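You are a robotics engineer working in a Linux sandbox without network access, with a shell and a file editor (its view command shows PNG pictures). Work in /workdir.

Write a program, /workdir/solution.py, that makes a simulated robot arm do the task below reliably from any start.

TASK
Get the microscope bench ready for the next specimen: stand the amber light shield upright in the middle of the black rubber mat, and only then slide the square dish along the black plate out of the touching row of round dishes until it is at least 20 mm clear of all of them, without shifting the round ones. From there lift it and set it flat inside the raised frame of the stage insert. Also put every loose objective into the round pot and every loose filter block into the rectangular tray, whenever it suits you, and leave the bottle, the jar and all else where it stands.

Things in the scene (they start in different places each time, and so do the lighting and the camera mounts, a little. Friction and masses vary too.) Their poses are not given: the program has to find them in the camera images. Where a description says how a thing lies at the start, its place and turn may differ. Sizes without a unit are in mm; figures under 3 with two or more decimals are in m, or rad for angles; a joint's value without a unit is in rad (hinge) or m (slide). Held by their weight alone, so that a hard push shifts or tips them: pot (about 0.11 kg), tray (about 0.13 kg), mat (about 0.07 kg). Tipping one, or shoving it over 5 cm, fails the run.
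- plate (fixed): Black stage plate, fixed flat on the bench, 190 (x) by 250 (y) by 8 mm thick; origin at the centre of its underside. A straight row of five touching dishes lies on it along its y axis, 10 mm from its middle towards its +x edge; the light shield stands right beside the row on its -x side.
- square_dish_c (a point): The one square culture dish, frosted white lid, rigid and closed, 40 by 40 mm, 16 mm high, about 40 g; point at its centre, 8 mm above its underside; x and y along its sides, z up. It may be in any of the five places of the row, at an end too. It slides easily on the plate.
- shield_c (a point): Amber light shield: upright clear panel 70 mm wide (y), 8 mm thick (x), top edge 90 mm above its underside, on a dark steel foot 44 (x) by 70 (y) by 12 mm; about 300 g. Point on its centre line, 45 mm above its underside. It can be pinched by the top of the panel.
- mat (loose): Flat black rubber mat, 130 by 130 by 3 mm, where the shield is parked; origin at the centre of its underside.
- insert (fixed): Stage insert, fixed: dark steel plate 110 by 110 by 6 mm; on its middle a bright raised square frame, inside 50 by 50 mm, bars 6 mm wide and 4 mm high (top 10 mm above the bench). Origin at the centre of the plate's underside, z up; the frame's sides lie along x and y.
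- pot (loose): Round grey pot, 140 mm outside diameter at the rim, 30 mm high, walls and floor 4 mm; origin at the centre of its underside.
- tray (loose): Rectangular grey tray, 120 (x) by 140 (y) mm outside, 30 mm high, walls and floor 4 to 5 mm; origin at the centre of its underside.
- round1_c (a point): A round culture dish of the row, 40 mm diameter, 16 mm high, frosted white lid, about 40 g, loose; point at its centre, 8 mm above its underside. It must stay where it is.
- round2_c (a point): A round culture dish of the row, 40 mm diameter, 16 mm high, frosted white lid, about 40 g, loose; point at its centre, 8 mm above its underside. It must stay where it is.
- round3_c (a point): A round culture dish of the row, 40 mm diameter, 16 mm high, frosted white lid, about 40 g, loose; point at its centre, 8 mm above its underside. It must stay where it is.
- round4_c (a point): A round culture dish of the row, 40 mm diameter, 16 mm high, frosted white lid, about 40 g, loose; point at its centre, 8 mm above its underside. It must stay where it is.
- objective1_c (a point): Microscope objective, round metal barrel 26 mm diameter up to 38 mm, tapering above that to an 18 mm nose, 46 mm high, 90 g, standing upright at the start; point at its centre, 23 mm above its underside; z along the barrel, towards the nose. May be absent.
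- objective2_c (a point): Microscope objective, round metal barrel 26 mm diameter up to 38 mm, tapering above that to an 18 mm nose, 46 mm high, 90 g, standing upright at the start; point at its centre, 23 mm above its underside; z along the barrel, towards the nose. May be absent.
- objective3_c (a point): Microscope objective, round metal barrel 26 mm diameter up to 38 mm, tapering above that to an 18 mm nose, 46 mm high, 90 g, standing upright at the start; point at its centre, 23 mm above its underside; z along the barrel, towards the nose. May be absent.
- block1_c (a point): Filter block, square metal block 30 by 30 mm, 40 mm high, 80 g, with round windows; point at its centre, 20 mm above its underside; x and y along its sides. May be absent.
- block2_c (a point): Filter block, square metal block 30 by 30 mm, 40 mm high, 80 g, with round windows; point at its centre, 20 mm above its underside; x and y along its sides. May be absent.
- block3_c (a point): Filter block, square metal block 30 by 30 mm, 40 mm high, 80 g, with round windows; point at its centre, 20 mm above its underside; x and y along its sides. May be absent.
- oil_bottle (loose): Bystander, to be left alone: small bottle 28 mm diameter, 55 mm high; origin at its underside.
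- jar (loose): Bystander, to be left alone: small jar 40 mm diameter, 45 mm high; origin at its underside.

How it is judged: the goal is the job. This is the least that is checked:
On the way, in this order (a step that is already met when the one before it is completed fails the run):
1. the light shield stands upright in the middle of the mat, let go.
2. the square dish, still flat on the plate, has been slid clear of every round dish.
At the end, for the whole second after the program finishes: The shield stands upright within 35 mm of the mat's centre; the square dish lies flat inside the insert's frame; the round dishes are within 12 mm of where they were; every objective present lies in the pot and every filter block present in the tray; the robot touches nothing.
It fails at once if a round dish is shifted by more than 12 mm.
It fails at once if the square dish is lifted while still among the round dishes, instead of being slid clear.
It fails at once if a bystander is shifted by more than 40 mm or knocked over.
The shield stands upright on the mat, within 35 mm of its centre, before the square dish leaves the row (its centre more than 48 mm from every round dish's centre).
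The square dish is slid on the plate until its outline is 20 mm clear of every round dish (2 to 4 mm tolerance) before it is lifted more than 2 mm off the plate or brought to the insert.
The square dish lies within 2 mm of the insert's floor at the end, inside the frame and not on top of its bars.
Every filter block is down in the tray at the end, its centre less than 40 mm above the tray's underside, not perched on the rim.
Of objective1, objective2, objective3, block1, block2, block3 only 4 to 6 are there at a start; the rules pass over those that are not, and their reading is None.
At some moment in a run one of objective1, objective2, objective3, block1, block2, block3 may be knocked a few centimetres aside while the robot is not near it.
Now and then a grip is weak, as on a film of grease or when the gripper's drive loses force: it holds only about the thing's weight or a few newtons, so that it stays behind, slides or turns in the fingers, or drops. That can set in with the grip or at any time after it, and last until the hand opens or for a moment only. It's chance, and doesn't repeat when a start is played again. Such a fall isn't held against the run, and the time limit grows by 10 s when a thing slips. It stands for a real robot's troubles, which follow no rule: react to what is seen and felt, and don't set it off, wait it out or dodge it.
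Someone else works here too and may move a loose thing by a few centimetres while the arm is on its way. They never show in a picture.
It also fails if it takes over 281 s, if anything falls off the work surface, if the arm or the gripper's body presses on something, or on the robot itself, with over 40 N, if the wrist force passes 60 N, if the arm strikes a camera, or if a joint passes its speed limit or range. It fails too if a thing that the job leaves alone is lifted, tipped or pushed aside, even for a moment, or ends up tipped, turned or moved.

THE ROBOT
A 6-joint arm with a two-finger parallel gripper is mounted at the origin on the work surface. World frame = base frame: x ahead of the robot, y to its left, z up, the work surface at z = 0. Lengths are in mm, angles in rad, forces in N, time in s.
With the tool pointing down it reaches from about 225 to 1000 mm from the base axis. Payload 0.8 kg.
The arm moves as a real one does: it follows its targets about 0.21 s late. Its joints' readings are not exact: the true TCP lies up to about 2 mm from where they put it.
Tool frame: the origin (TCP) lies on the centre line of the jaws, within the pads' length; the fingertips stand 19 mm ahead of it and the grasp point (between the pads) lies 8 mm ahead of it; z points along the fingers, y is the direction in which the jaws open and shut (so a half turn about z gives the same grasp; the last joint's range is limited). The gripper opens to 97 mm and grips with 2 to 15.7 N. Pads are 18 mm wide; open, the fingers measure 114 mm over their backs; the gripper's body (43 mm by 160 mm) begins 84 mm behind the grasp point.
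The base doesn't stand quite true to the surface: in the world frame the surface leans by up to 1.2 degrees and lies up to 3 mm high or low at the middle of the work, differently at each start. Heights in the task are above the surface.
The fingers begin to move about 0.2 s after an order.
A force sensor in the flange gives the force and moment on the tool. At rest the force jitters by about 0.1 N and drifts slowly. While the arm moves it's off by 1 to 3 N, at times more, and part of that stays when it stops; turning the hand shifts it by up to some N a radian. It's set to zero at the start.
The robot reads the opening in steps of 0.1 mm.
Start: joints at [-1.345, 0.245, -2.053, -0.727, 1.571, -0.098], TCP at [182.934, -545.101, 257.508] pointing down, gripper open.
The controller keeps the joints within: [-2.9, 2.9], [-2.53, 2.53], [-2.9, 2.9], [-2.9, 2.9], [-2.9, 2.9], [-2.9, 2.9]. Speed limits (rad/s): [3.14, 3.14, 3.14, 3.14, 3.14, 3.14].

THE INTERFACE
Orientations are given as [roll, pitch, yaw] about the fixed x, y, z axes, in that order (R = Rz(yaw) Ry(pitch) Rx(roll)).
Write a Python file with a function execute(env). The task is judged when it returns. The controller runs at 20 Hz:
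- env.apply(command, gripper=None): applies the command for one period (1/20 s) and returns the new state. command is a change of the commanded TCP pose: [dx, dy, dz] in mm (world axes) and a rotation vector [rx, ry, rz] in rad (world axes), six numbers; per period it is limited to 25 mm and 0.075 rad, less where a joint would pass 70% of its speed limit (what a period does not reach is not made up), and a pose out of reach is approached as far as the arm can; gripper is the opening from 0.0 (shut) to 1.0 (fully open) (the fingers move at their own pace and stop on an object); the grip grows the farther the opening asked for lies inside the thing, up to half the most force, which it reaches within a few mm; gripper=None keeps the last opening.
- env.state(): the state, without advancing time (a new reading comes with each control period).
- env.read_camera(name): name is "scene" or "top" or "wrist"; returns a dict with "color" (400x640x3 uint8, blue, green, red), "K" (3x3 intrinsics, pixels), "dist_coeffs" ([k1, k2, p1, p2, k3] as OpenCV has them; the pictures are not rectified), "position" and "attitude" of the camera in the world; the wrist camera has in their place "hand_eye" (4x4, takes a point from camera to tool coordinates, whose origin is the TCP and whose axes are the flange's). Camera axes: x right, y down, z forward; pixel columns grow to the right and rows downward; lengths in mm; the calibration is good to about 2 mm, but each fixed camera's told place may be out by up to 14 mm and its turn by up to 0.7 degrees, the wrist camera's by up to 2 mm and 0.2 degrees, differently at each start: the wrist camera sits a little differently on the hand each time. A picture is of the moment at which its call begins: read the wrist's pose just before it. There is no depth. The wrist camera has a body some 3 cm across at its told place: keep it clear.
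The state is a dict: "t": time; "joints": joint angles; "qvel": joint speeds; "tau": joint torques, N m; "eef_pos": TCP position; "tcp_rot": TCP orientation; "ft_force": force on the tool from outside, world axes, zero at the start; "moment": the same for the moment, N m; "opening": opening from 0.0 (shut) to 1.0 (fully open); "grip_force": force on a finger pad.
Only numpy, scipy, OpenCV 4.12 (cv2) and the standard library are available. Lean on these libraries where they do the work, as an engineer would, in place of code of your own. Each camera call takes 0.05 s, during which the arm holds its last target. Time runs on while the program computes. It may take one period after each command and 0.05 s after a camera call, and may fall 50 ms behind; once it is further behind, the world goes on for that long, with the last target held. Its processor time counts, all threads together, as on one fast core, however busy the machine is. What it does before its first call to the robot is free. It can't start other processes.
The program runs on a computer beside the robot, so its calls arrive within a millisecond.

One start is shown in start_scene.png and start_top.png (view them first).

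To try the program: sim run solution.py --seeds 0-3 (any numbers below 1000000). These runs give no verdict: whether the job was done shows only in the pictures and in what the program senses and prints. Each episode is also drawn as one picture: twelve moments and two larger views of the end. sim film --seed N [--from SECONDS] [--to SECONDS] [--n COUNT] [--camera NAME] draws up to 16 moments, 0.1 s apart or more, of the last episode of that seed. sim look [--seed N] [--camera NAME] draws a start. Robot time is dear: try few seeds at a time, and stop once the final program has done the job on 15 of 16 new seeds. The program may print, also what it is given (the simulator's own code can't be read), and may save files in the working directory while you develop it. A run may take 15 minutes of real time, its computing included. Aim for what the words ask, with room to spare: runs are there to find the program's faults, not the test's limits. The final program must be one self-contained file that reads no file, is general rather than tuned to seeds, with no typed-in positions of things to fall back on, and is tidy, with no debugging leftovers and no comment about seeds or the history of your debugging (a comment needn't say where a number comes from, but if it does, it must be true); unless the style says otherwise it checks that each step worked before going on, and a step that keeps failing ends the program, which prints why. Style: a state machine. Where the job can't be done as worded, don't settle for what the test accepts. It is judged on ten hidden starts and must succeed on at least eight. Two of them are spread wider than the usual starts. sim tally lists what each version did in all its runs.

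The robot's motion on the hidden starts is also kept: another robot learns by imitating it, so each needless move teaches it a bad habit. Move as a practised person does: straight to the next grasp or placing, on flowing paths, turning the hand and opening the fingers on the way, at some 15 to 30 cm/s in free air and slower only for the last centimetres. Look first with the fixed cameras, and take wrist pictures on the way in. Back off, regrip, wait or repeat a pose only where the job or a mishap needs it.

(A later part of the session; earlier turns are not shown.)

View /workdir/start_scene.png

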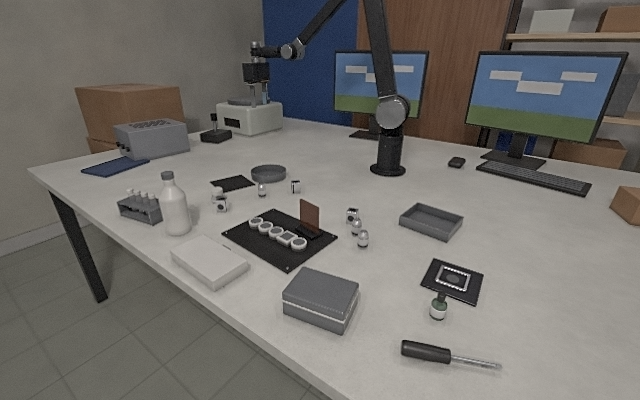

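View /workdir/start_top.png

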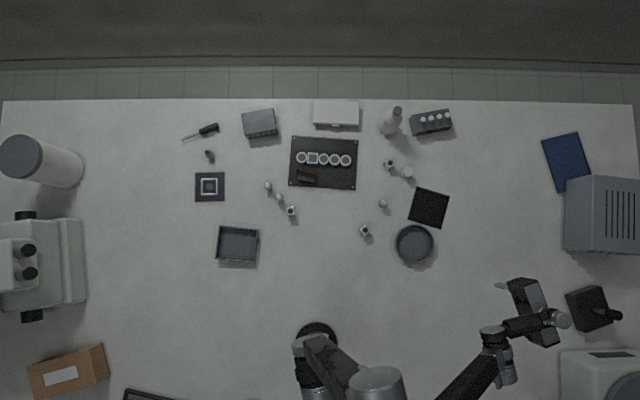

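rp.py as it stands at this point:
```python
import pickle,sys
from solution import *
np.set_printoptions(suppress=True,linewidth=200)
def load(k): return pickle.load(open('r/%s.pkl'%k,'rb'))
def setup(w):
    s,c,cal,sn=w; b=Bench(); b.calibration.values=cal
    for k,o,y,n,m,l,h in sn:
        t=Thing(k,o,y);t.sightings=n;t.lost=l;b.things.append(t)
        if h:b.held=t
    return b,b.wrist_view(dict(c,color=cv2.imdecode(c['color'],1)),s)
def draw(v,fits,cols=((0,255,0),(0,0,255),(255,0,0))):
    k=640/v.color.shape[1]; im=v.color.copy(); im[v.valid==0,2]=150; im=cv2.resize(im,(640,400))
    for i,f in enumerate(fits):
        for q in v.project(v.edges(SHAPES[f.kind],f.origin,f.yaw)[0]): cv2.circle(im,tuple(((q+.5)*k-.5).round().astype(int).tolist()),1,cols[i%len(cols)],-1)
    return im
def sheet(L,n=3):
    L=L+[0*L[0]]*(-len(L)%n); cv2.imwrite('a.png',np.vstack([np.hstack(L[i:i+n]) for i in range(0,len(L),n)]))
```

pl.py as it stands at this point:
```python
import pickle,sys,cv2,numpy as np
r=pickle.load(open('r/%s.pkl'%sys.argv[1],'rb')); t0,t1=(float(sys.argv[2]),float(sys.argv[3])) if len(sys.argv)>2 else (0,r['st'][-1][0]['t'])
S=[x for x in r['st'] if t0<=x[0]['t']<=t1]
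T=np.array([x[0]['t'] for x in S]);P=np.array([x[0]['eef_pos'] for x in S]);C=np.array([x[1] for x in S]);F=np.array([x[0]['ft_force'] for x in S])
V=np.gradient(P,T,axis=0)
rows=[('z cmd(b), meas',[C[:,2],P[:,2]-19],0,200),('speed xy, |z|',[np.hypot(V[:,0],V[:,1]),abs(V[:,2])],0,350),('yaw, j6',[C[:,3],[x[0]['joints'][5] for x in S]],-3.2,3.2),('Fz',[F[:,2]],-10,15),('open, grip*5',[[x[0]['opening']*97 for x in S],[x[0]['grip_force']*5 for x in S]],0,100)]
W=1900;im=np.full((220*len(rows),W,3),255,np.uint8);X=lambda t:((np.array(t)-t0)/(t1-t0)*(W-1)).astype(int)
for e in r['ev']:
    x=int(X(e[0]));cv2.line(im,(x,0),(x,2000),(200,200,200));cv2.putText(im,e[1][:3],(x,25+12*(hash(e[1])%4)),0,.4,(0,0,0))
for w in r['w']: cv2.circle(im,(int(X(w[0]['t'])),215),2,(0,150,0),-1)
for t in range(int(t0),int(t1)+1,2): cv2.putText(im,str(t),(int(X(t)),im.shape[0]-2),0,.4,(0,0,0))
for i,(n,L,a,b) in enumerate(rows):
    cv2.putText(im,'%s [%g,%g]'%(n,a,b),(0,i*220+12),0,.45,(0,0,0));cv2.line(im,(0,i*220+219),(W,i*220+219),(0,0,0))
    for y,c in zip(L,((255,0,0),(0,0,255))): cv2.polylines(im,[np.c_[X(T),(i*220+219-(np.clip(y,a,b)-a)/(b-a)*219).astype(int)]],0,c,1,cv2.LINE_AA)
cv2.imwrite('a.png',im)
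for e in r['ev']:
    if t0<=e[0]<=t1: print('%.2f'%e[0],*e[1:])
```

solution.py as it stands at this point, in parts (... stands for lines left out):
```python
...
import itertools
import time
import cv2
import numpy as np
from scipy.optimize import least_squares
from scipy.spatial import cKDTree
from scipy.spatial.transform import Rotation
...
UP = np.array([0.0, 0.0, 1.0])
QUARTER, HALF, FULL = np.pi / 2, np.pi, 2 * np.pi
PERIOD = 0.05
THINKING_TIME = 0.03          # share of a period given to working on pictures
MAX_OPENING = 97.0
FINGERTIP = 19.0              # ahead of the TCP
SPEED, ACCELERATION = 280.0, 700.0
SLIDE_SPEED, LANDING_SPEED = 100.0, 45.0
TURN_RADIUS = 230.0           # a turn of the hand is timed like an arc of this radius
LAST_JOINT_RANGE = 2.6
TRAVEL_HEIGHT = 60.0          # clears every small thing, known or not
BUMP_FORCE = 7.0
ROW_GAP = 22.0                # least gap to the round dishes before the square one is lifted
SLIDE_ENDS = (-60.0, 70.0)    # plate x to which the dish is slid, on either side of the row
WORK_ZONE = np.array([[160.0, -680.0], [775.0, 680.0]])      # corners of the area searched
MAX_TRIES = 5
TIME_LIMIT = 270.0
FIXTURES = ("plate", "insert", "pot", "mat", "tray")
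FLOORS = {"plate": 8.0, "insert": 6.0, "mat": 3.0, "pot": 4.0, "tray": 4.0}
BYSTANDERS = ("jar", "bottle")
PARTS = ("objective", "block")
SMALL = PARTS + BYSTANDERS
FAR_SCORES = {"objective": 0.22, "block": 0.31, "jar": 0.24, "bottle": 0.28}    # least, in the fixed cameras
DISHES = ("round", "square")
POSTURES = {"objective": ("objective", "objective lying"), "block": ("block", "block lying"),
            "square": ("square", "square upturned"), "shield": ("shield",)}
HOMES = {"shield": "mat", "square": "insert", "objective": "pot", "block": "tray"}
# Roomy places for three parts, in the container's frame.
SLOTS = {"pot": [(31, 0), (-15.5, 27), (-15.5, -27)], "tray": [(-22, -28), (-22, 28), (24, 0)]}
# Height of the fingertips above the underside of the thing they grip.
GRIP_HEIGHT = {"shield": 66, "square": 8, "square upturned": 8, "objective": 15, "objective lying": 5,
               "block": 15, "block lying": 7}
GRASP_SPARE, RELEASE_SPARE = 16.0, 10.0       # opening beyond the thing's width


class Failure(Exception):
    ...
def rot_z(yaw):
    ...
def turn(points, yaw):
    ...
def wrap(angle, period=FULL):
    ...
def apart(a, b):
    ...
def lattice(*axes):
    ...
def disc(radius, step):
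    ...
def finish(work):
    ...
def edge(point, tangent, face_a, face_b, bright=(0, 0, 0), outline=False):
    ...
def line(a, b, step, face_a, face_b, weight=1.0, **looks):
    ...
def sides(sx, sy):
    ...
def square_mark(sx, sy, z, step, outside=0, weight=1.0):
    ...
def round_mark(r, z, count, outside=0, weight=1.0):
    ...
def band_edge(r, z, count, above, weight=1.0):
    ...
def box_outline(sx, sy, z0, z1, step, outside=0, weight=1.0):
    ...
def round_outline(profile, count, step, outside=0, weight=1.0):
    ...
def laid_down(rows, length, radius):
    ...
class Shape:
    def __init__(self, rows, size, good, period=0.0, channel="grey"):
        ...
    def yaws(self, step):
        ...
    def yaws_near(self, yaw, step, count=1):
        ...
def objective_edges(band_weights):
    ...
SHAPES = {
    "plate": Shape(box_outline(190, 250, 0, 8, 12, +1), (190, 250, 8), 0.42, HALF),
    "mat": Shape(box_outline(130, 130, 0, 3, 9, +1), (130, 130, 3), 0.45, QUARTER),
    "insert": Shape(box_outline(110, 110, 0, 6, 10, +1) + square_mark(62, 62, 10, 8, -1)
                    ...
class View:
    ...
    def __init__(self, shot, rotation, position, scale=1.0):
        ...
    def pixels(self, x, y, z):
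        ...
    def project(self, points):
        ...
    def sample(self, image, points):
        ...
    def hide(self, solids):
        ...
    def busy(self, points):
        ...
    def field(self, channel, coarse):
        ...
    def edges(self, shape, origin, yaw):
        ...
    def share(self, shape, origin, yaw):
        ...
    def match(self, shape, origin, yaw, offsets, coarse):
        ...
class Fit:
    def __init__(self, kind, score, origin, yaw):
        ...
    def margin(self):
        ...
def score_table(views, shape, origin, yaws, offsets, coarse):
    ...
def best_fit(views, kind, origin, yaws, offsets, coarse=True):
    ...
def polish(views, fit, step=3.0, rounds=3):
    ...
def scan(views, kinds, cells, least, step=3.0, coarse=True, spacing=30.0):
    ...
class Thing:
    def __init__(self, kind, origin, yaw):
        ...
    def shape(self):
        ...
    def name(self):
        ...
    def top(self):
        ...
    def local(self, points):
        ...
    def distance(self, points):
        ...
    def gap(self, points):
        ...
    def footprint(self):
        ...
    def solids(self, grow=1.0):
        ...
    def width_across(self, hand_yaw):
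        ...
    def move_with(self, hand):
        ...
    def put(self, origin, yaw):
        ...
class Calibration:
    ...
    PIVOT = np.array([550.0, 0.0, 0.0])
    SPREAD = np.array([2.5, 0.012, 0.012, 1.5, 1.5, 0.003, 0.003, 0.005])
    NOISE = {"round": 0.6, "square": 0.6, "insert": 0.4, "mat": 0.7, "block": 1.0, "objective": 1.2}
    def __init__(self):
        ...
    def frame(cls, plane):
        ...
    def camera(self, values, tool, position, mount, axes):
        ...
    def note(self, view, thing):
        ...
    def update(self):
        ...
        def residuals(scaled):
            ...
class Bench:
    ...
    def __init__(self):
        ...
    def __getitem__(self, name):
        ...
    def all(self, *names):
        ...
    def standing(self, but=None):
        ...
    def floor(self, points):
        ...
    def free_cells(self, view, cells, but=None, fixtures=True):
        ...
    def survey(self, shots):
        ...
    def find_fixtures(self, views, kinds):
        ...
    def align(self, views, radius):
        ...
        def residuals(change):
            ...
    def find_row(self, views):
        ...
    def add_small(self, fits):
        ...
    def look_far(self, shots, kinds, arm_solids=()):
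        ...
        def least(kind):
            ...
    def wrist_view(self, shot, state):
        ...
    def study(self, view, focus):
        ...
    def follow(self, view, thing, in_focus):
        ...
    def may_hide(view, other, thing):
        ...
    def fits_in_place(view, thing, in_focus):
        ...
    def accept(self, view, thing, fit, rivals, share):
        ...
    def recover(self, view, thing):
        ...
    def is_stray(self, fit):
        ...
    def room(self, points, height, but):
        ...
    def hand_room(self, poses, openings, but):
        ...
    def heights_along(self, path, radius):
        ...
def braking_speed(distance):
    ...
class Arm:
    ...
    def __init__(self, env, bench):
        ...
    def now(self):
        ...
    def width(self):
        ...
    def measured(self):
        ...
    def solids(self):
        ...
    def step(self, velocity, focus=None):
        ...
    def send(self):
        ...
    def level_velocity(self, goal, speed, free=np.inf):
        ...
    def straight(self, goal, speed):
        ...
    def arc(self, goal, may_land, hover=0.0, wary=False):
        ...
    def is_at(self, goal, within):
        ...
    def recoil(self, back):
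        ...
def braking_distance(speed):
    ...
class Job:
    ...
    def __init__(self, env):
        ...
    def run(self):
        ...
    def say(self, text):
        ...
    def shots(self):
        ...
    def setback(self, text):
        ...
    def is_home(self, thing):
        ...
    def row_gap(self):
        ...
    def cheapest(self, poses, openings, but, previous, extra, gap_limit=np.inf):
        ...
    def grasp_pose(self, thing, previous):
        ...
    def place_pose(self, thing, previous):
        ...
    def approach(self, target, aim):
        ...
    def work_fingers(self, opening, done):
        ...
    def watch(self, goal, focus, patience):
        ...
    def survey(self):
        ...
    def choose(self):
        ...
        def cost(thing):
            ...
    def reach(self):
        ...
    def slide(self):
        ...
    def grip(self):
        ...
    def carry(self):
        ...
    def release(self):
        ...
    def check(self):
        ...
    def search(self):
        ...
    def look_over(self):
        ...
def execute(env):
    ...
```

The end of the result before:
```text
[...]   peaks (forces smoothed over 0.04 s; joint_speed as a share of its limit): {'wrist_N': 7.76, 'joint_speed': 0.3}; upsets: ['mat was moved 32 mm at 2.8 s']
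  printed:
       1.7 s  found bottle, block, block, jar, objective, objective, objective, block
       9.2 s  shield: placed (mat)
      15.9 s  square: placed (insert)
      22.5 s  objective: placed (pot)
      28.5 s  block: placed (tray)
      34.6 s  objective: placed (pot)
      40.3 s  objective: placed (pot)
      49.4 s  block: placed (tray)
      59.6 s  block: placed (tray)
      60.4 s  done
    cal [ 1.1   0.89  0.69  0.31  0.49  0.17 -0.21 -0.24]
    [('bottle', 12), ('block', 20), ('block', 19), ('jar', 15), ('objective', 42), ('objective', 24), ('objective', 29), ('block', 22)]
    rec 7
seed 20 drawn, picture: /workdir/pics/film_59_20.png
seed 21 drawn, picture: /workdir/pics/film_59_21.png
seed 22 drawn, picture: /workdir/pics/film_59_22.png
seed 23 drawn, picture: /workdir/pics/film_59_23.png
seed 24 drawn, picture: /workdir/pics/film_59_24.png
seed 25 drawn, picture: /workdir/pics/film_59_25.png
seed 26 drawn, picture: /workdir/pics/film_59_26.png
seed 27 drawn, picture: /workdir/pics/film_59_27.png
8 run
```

```bash
cd /workdir; cat > ends.py <<'E'
from rp import *
import os
L=[]
for k in range(len(os.listdir('r'))):
    r=load(k); e={t[0]:t for t in r['end']}
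    im=np.hstack([cv2.resize(r['last'][0]['color'][100:310,140:500],(480,280),interpolation=cv2.INTER_CUBIC),cv2.resize(r['last'][1]['color'][130:340,150:510],(480,280),interpolation=cv2.INTER_CUBIC)])
    im=cv2.convertScaleAbs(im,alpha=1.3);cv2.putText(im,str(k),(5,20),0,.7,(0,255,255));L.append(im)
    d=e.get('square') or e['square upturned']
    S=r['st'];z=np.array([x[1][2] for x in S]);dz=np.sign(np.round(np.diff(z),1));
    # humps between gripper events
    ev=r['ev'];extra=[]
    for a,b in zip(ev,ev[1:]):
        if a[1] in('reach','carry'):
            zz=np.array([x[1][2] for x in S if a[0]<=x[0]['t']<=b[0]]); yy=np.array([x[1][3] for x in S if a[0]<=x[0]['t']<=b[0]])
            if len(zz)<3: continue
            i=np.argmax(np.maximum.accumulate(zz)-zz>3); re=(zz[i:]-np.minimum.accumulate(zz[i:])).max()
            ex=np.abs(np.diff(yy)).sum()-abs(yy[-1]-yy[0])
            if re>4 or ex>.25: extra.append('%s %.0fs up%.0f yaw%.1f'%(a[1],a[0],re,ex))
    print(k,'shield off %.1f dish off %.1f'%(apart(e['shield'][1],e['mat'][1]),apart(d[1],e['insert'][1])),extra,[(b[2],b[3][2]) for a,b in zip(ev,ev[1:]) if a[1]=='carry' and b[1]=='choose'])
sheet(L,2)
E
python3 ends.py; cp a.png b.png; python3 pl.py 7 >/dev/null
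```

View /workdir/b.png

View /workdir/a.png

```text
0 shield off 4.7 dish off 0.9 [] []
1 shield off 1.2 dish off 1.3 [] []
2 shield off 2.6 dish off 0.7 [] []
3 shield off 2.1 dish off 0.7 ['carry 6s up73 yaw0.0', 'carry 18s up43 yaw0.0', 'carry 21s up7 yaw0.0'] [('shield', np.float64(107.2)), ('square', np.float64(27.7))]
4 shield off 4.9 dish off 1.5 ['carry 20s up10 yaw0.0', 'carry 33s up74 yaw0.0'] [('objective', np.float64(45.2))]
5 shield off 4.4 dish off 2.2 ['carry 6s up71 yaw0.0', 'reach 27s up0 yaw0.3', 'carry 36s up83 yaw0.0', 'reach 37s up0 yaw0.3'] [('shield', np.float64(108.0)), ('block', np.float64(59.8))]
6 shield off 1.2 dish off 5.2 ['reach 47s up68 yaw0.0'] []
7 shield off 1.1 dish off 0.4 [] []
```

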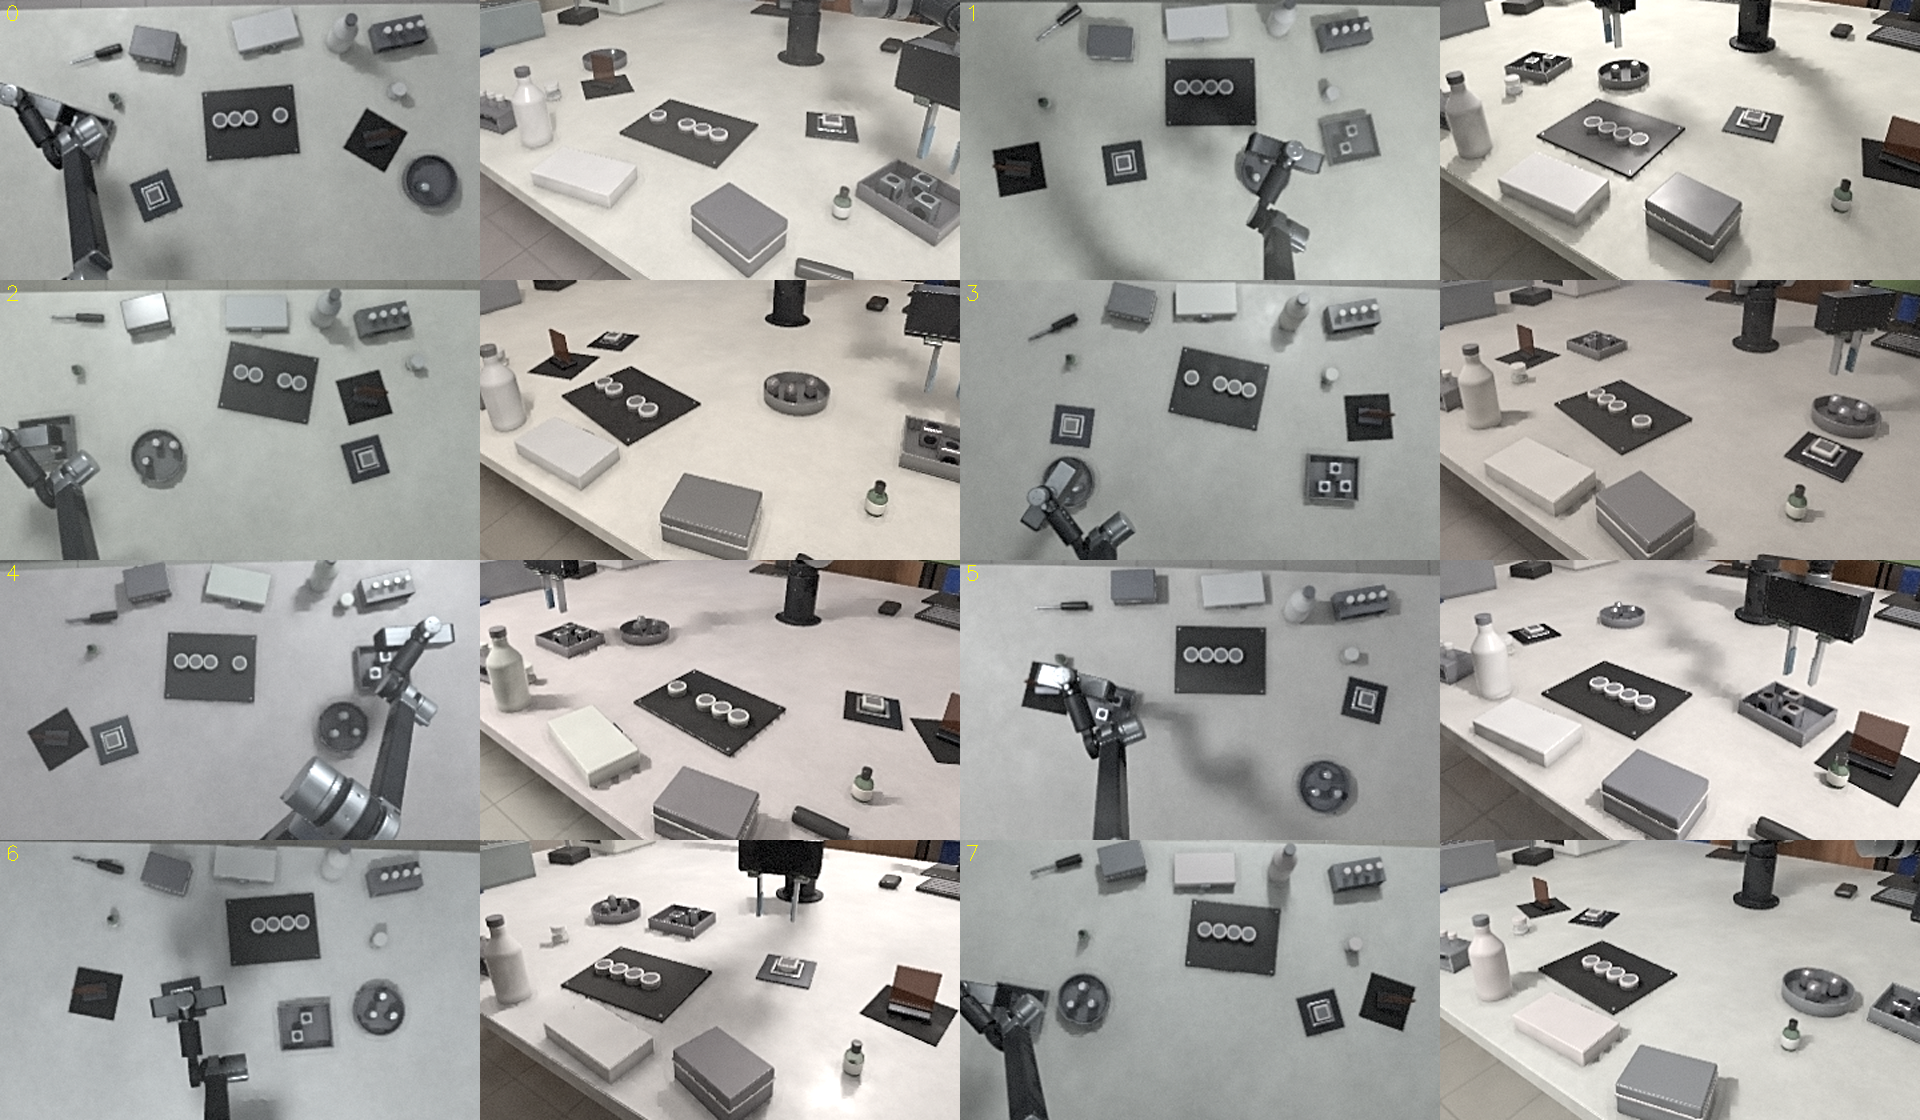

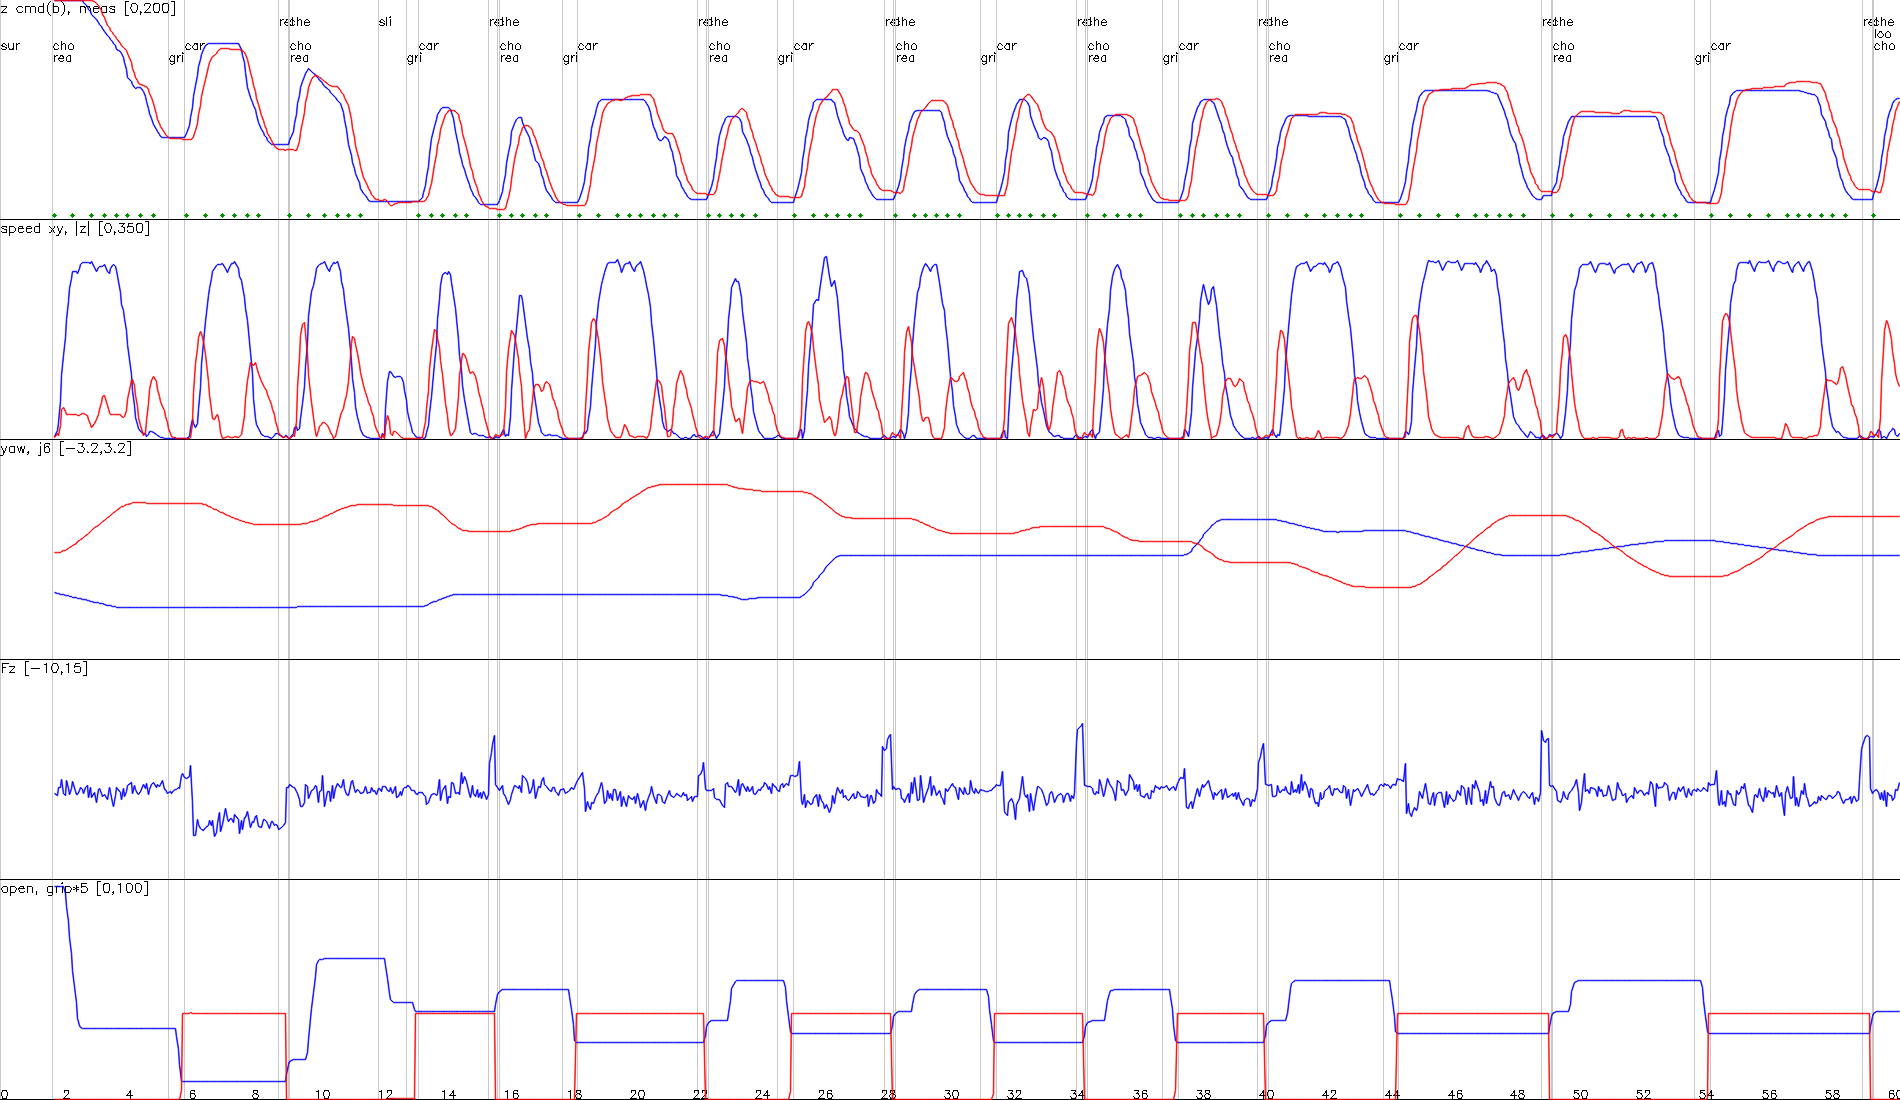

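```bash
cd /workdir; sim tally | tail -4; python3 - <<'E'
from rp import *
r=load(6);L=[];last=None
for w in r['w']:
    sn={t[0]:t for t in w[3]}
    key=(sn['square'][3],sn['insert'][3])
    if w[0]['t']>13 and key!=last:
        print(round(w[0]['t'],1),w[0]['eef_pos'].round(),sn['square'][1].round(1),round(sn['square'][2],2),sn['insert'][1].round(1),round(sn['insert'][2],2),key,(w[2]*[1,57,57,1,1,57,57,57]).round(2))
    last=key
for t in (13.9,16,16.6,49.3,49.5):
    w=min(r['w'],key=lambda w:abs(w[0]['t']-t));b,v=setup(w);L.append(draw(v,b.all('square','insert')))
r=load(7)
for w in r['w']:
    t=w[0]['t']
    if 3.5<t<5.2 or 20<t<21.6 or 26<t<27.6 or 32.2<t<33.6:
        b,v=setup(w);x=b['shield' if t<6 else 'tray' if 26<t<28 else 'pot']
        print(round(t,2),round(apart(w[0]['eef_pos'],x.origin)),x.sightings,round(v.share(x.shape,x.origin,x.yaw),2),round(b.fits_in_place(v,x,True)[0].score,2),x.origin.round(1))
sheet(L,3)
for x in r['st']:
    if 20.4<x[0]['t']<21.3: print(round(x[0]['t'],2),x[1].round(2),x[4])
E
```

View /workdir/a.png

```text
version 8, dev.py: 4 runs, on seeds 7-10; peak wrist force 43 N, highest fall 75 mm, largest shift of a thing to be left alone 0 mm
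version 9, dev.py: 4 runs, on seeds 7-10; peak wrist force 24 N, highest fall 66 mm, largest shift of a thing to be left alone 4 mm
version 10, dev.py: 8 runs, on seeds 20-27; peak wrist force 15 N, highest fall 0 mm, largest shift of a thing to be left alone 0 mm
The program as it stands hasn't run.
14.1 [590. -12.  32.] [590.2 -11.7   8. ] 0.1 [457.8 156.2   0. ] 0.2 (8, 4) [-4.21  1.18 -0.04  0.4  -2.14 -0.07  0.3  -0.34]
14.5 [586. -11.  49.] [590.3  -8.7  26.1] 0.11 [457.8 156.2   0. ] 0.2 (9, 4) [-4.26  0.87 -0.    0.45 -2.2  -0.23  0.22 -0.29]
15.6 [459. 147.  90.] [463.2 150.1  69.3] 0.2 [453.6 160.7   0. ] 0.2 (9, 5) [-4.8   0.77 -0.09  0.73 -0.71 -0.32  0.18 -0.25]
16.6 [449. 156.  28.] [453.7 159.5   6. ] 0.21 [454.1 160.2   0. ] 0.21 (9, 6) [-4.8   0.77 -0.09  0.73 -0.71 -0.32  0.18 -0.25]
17.0 [443. 173.  59.] [451.5 160.3   6. ] 0.21 [454.6 159.9   0. ] 0.21 (10, 7) [-4.57  0.71 -0.13  0.5  -0.86 -0.24  0.24 -0.3 ]
17.4 [421. 241. 101.] [451.5 161.4   6. ] 0.23 [454.9 160.7   0. ] 0.21 (11, 8) [-4.43  0.67 -0.11  0.37 -0.72 -0.25  0.22 -0.29]
17.8 [406. 283.  85.] [451.1 161.    6. ] 0.21 [454.1 161.4   0. ] 0.21 (12, 9) [-4.59  0.75 -0.01  0.34 -0.27 -0.27  0.22 -0.28]
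20.3 [407.  88. 121.] [451.8 157.3   6. ] 0.21 [454.6 158.4   0. ] 0.21 (13, 10) [-3.93  0.43  0.01  0.69 -0.79 -0.31  0.19 -0.27]
42.3 [626. 105. 108.] [452.6 161.    6. ] 0.21 [457.1 160.2   0. ] 0.21 (14, 11) [-3.34  0.41 -0.55  0.64  0.7  -0.2   0.08 -0.45]
45.3 [459. -56. 128.] [447.  156.9   6. ] 0.23 [452.3 156.4   0. ] 0.21 (15, 12) [-3.56  0.08 -0.49  0.94  0.32 -0.28  0.07 -0.41]
48.8 [417.  54. 112.] [450.  162.9   6. ] 0.21 [452.3 156.4   0. ] 0.21 (16, 12) [-3.62  0.02 -0.5   0.73  0.46 -0.25  0.13 -0.43]
3.72 92 0 0.22 0.19 [ 554.6 -131.8    8. ]
4.07 31 0 1.0 0.64 [ 567.7 -125.8    8. ]
4.47 3 1 1.0 0.67 [ 564.4 -126.2    8. ]
4.87 2 2 1.0 0.68 [ 564.4 -126.2    8. ]
20.02 199 0 0.13 0.13 [434.9 323.5   0. ]
20.37 102 0 0.29 0.32 [434.9 323.5   0. ]
20.77 17 0 0.77 0.49 [434.9 323.5   0. ]
21.12 29 1 0.83 0.45 [435.2 323.9   0. ]
21.52 30 2 0.83 0.46 [435.  325.1   0. ]
26.27 181 0 0.08 0.09 [407.  503.5   0. ]
26.62 91 0 0.58 0.68 [407.  503.5   0. ]
27.02 42 1 0.8 0.71 [411.1 503.9   0. ]
27.37 37 2 0.8 0.73 [410.9 503.9   0. ]
32.42 172 12 0.1 0.1 [439.5 325.6   0. ]
32.77 82 12 0.42 0.39 [439.5 325.6   0. ]
33.17 36 12 0.75 0.56 [439.5 325.6   0. ]
33.52 31 13 0.73 0.59 [438.2 325.1   0. ]
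20.47 [419.03 308.5  109.    -1.31] False
20.52 [419.11 318.32 107.45  -1.31] False
20.57 [419.17 326.51 105.91  -1.31] False
20.62 [419.23 333.42 102.62  -1.31] False
20.67 [419.28 339.08  97.58  -1.31] False
20.72 [419.31 343.5   91.99  -1.31] False
20.77 [419.35 348.37  84.52  -1.31] False
20.87 [419.73 350.75  78.2   -1.31] False
20.92 [419.74 350.87  74.26  -1.31] False
20.97 [419.74 350.87  72.08  -1.31] False
21.02 [419.74 350.87  71.64  -1.31] False
21.07 [419.74 350.87  72.96  -1.31] False
21.12 [419.74 350.87  75.02  -1.31] False
21.22 [419.46 352.27  73.14  -1.31] True
21.27 [419.49 352.13  70.14  -1.31] True
```

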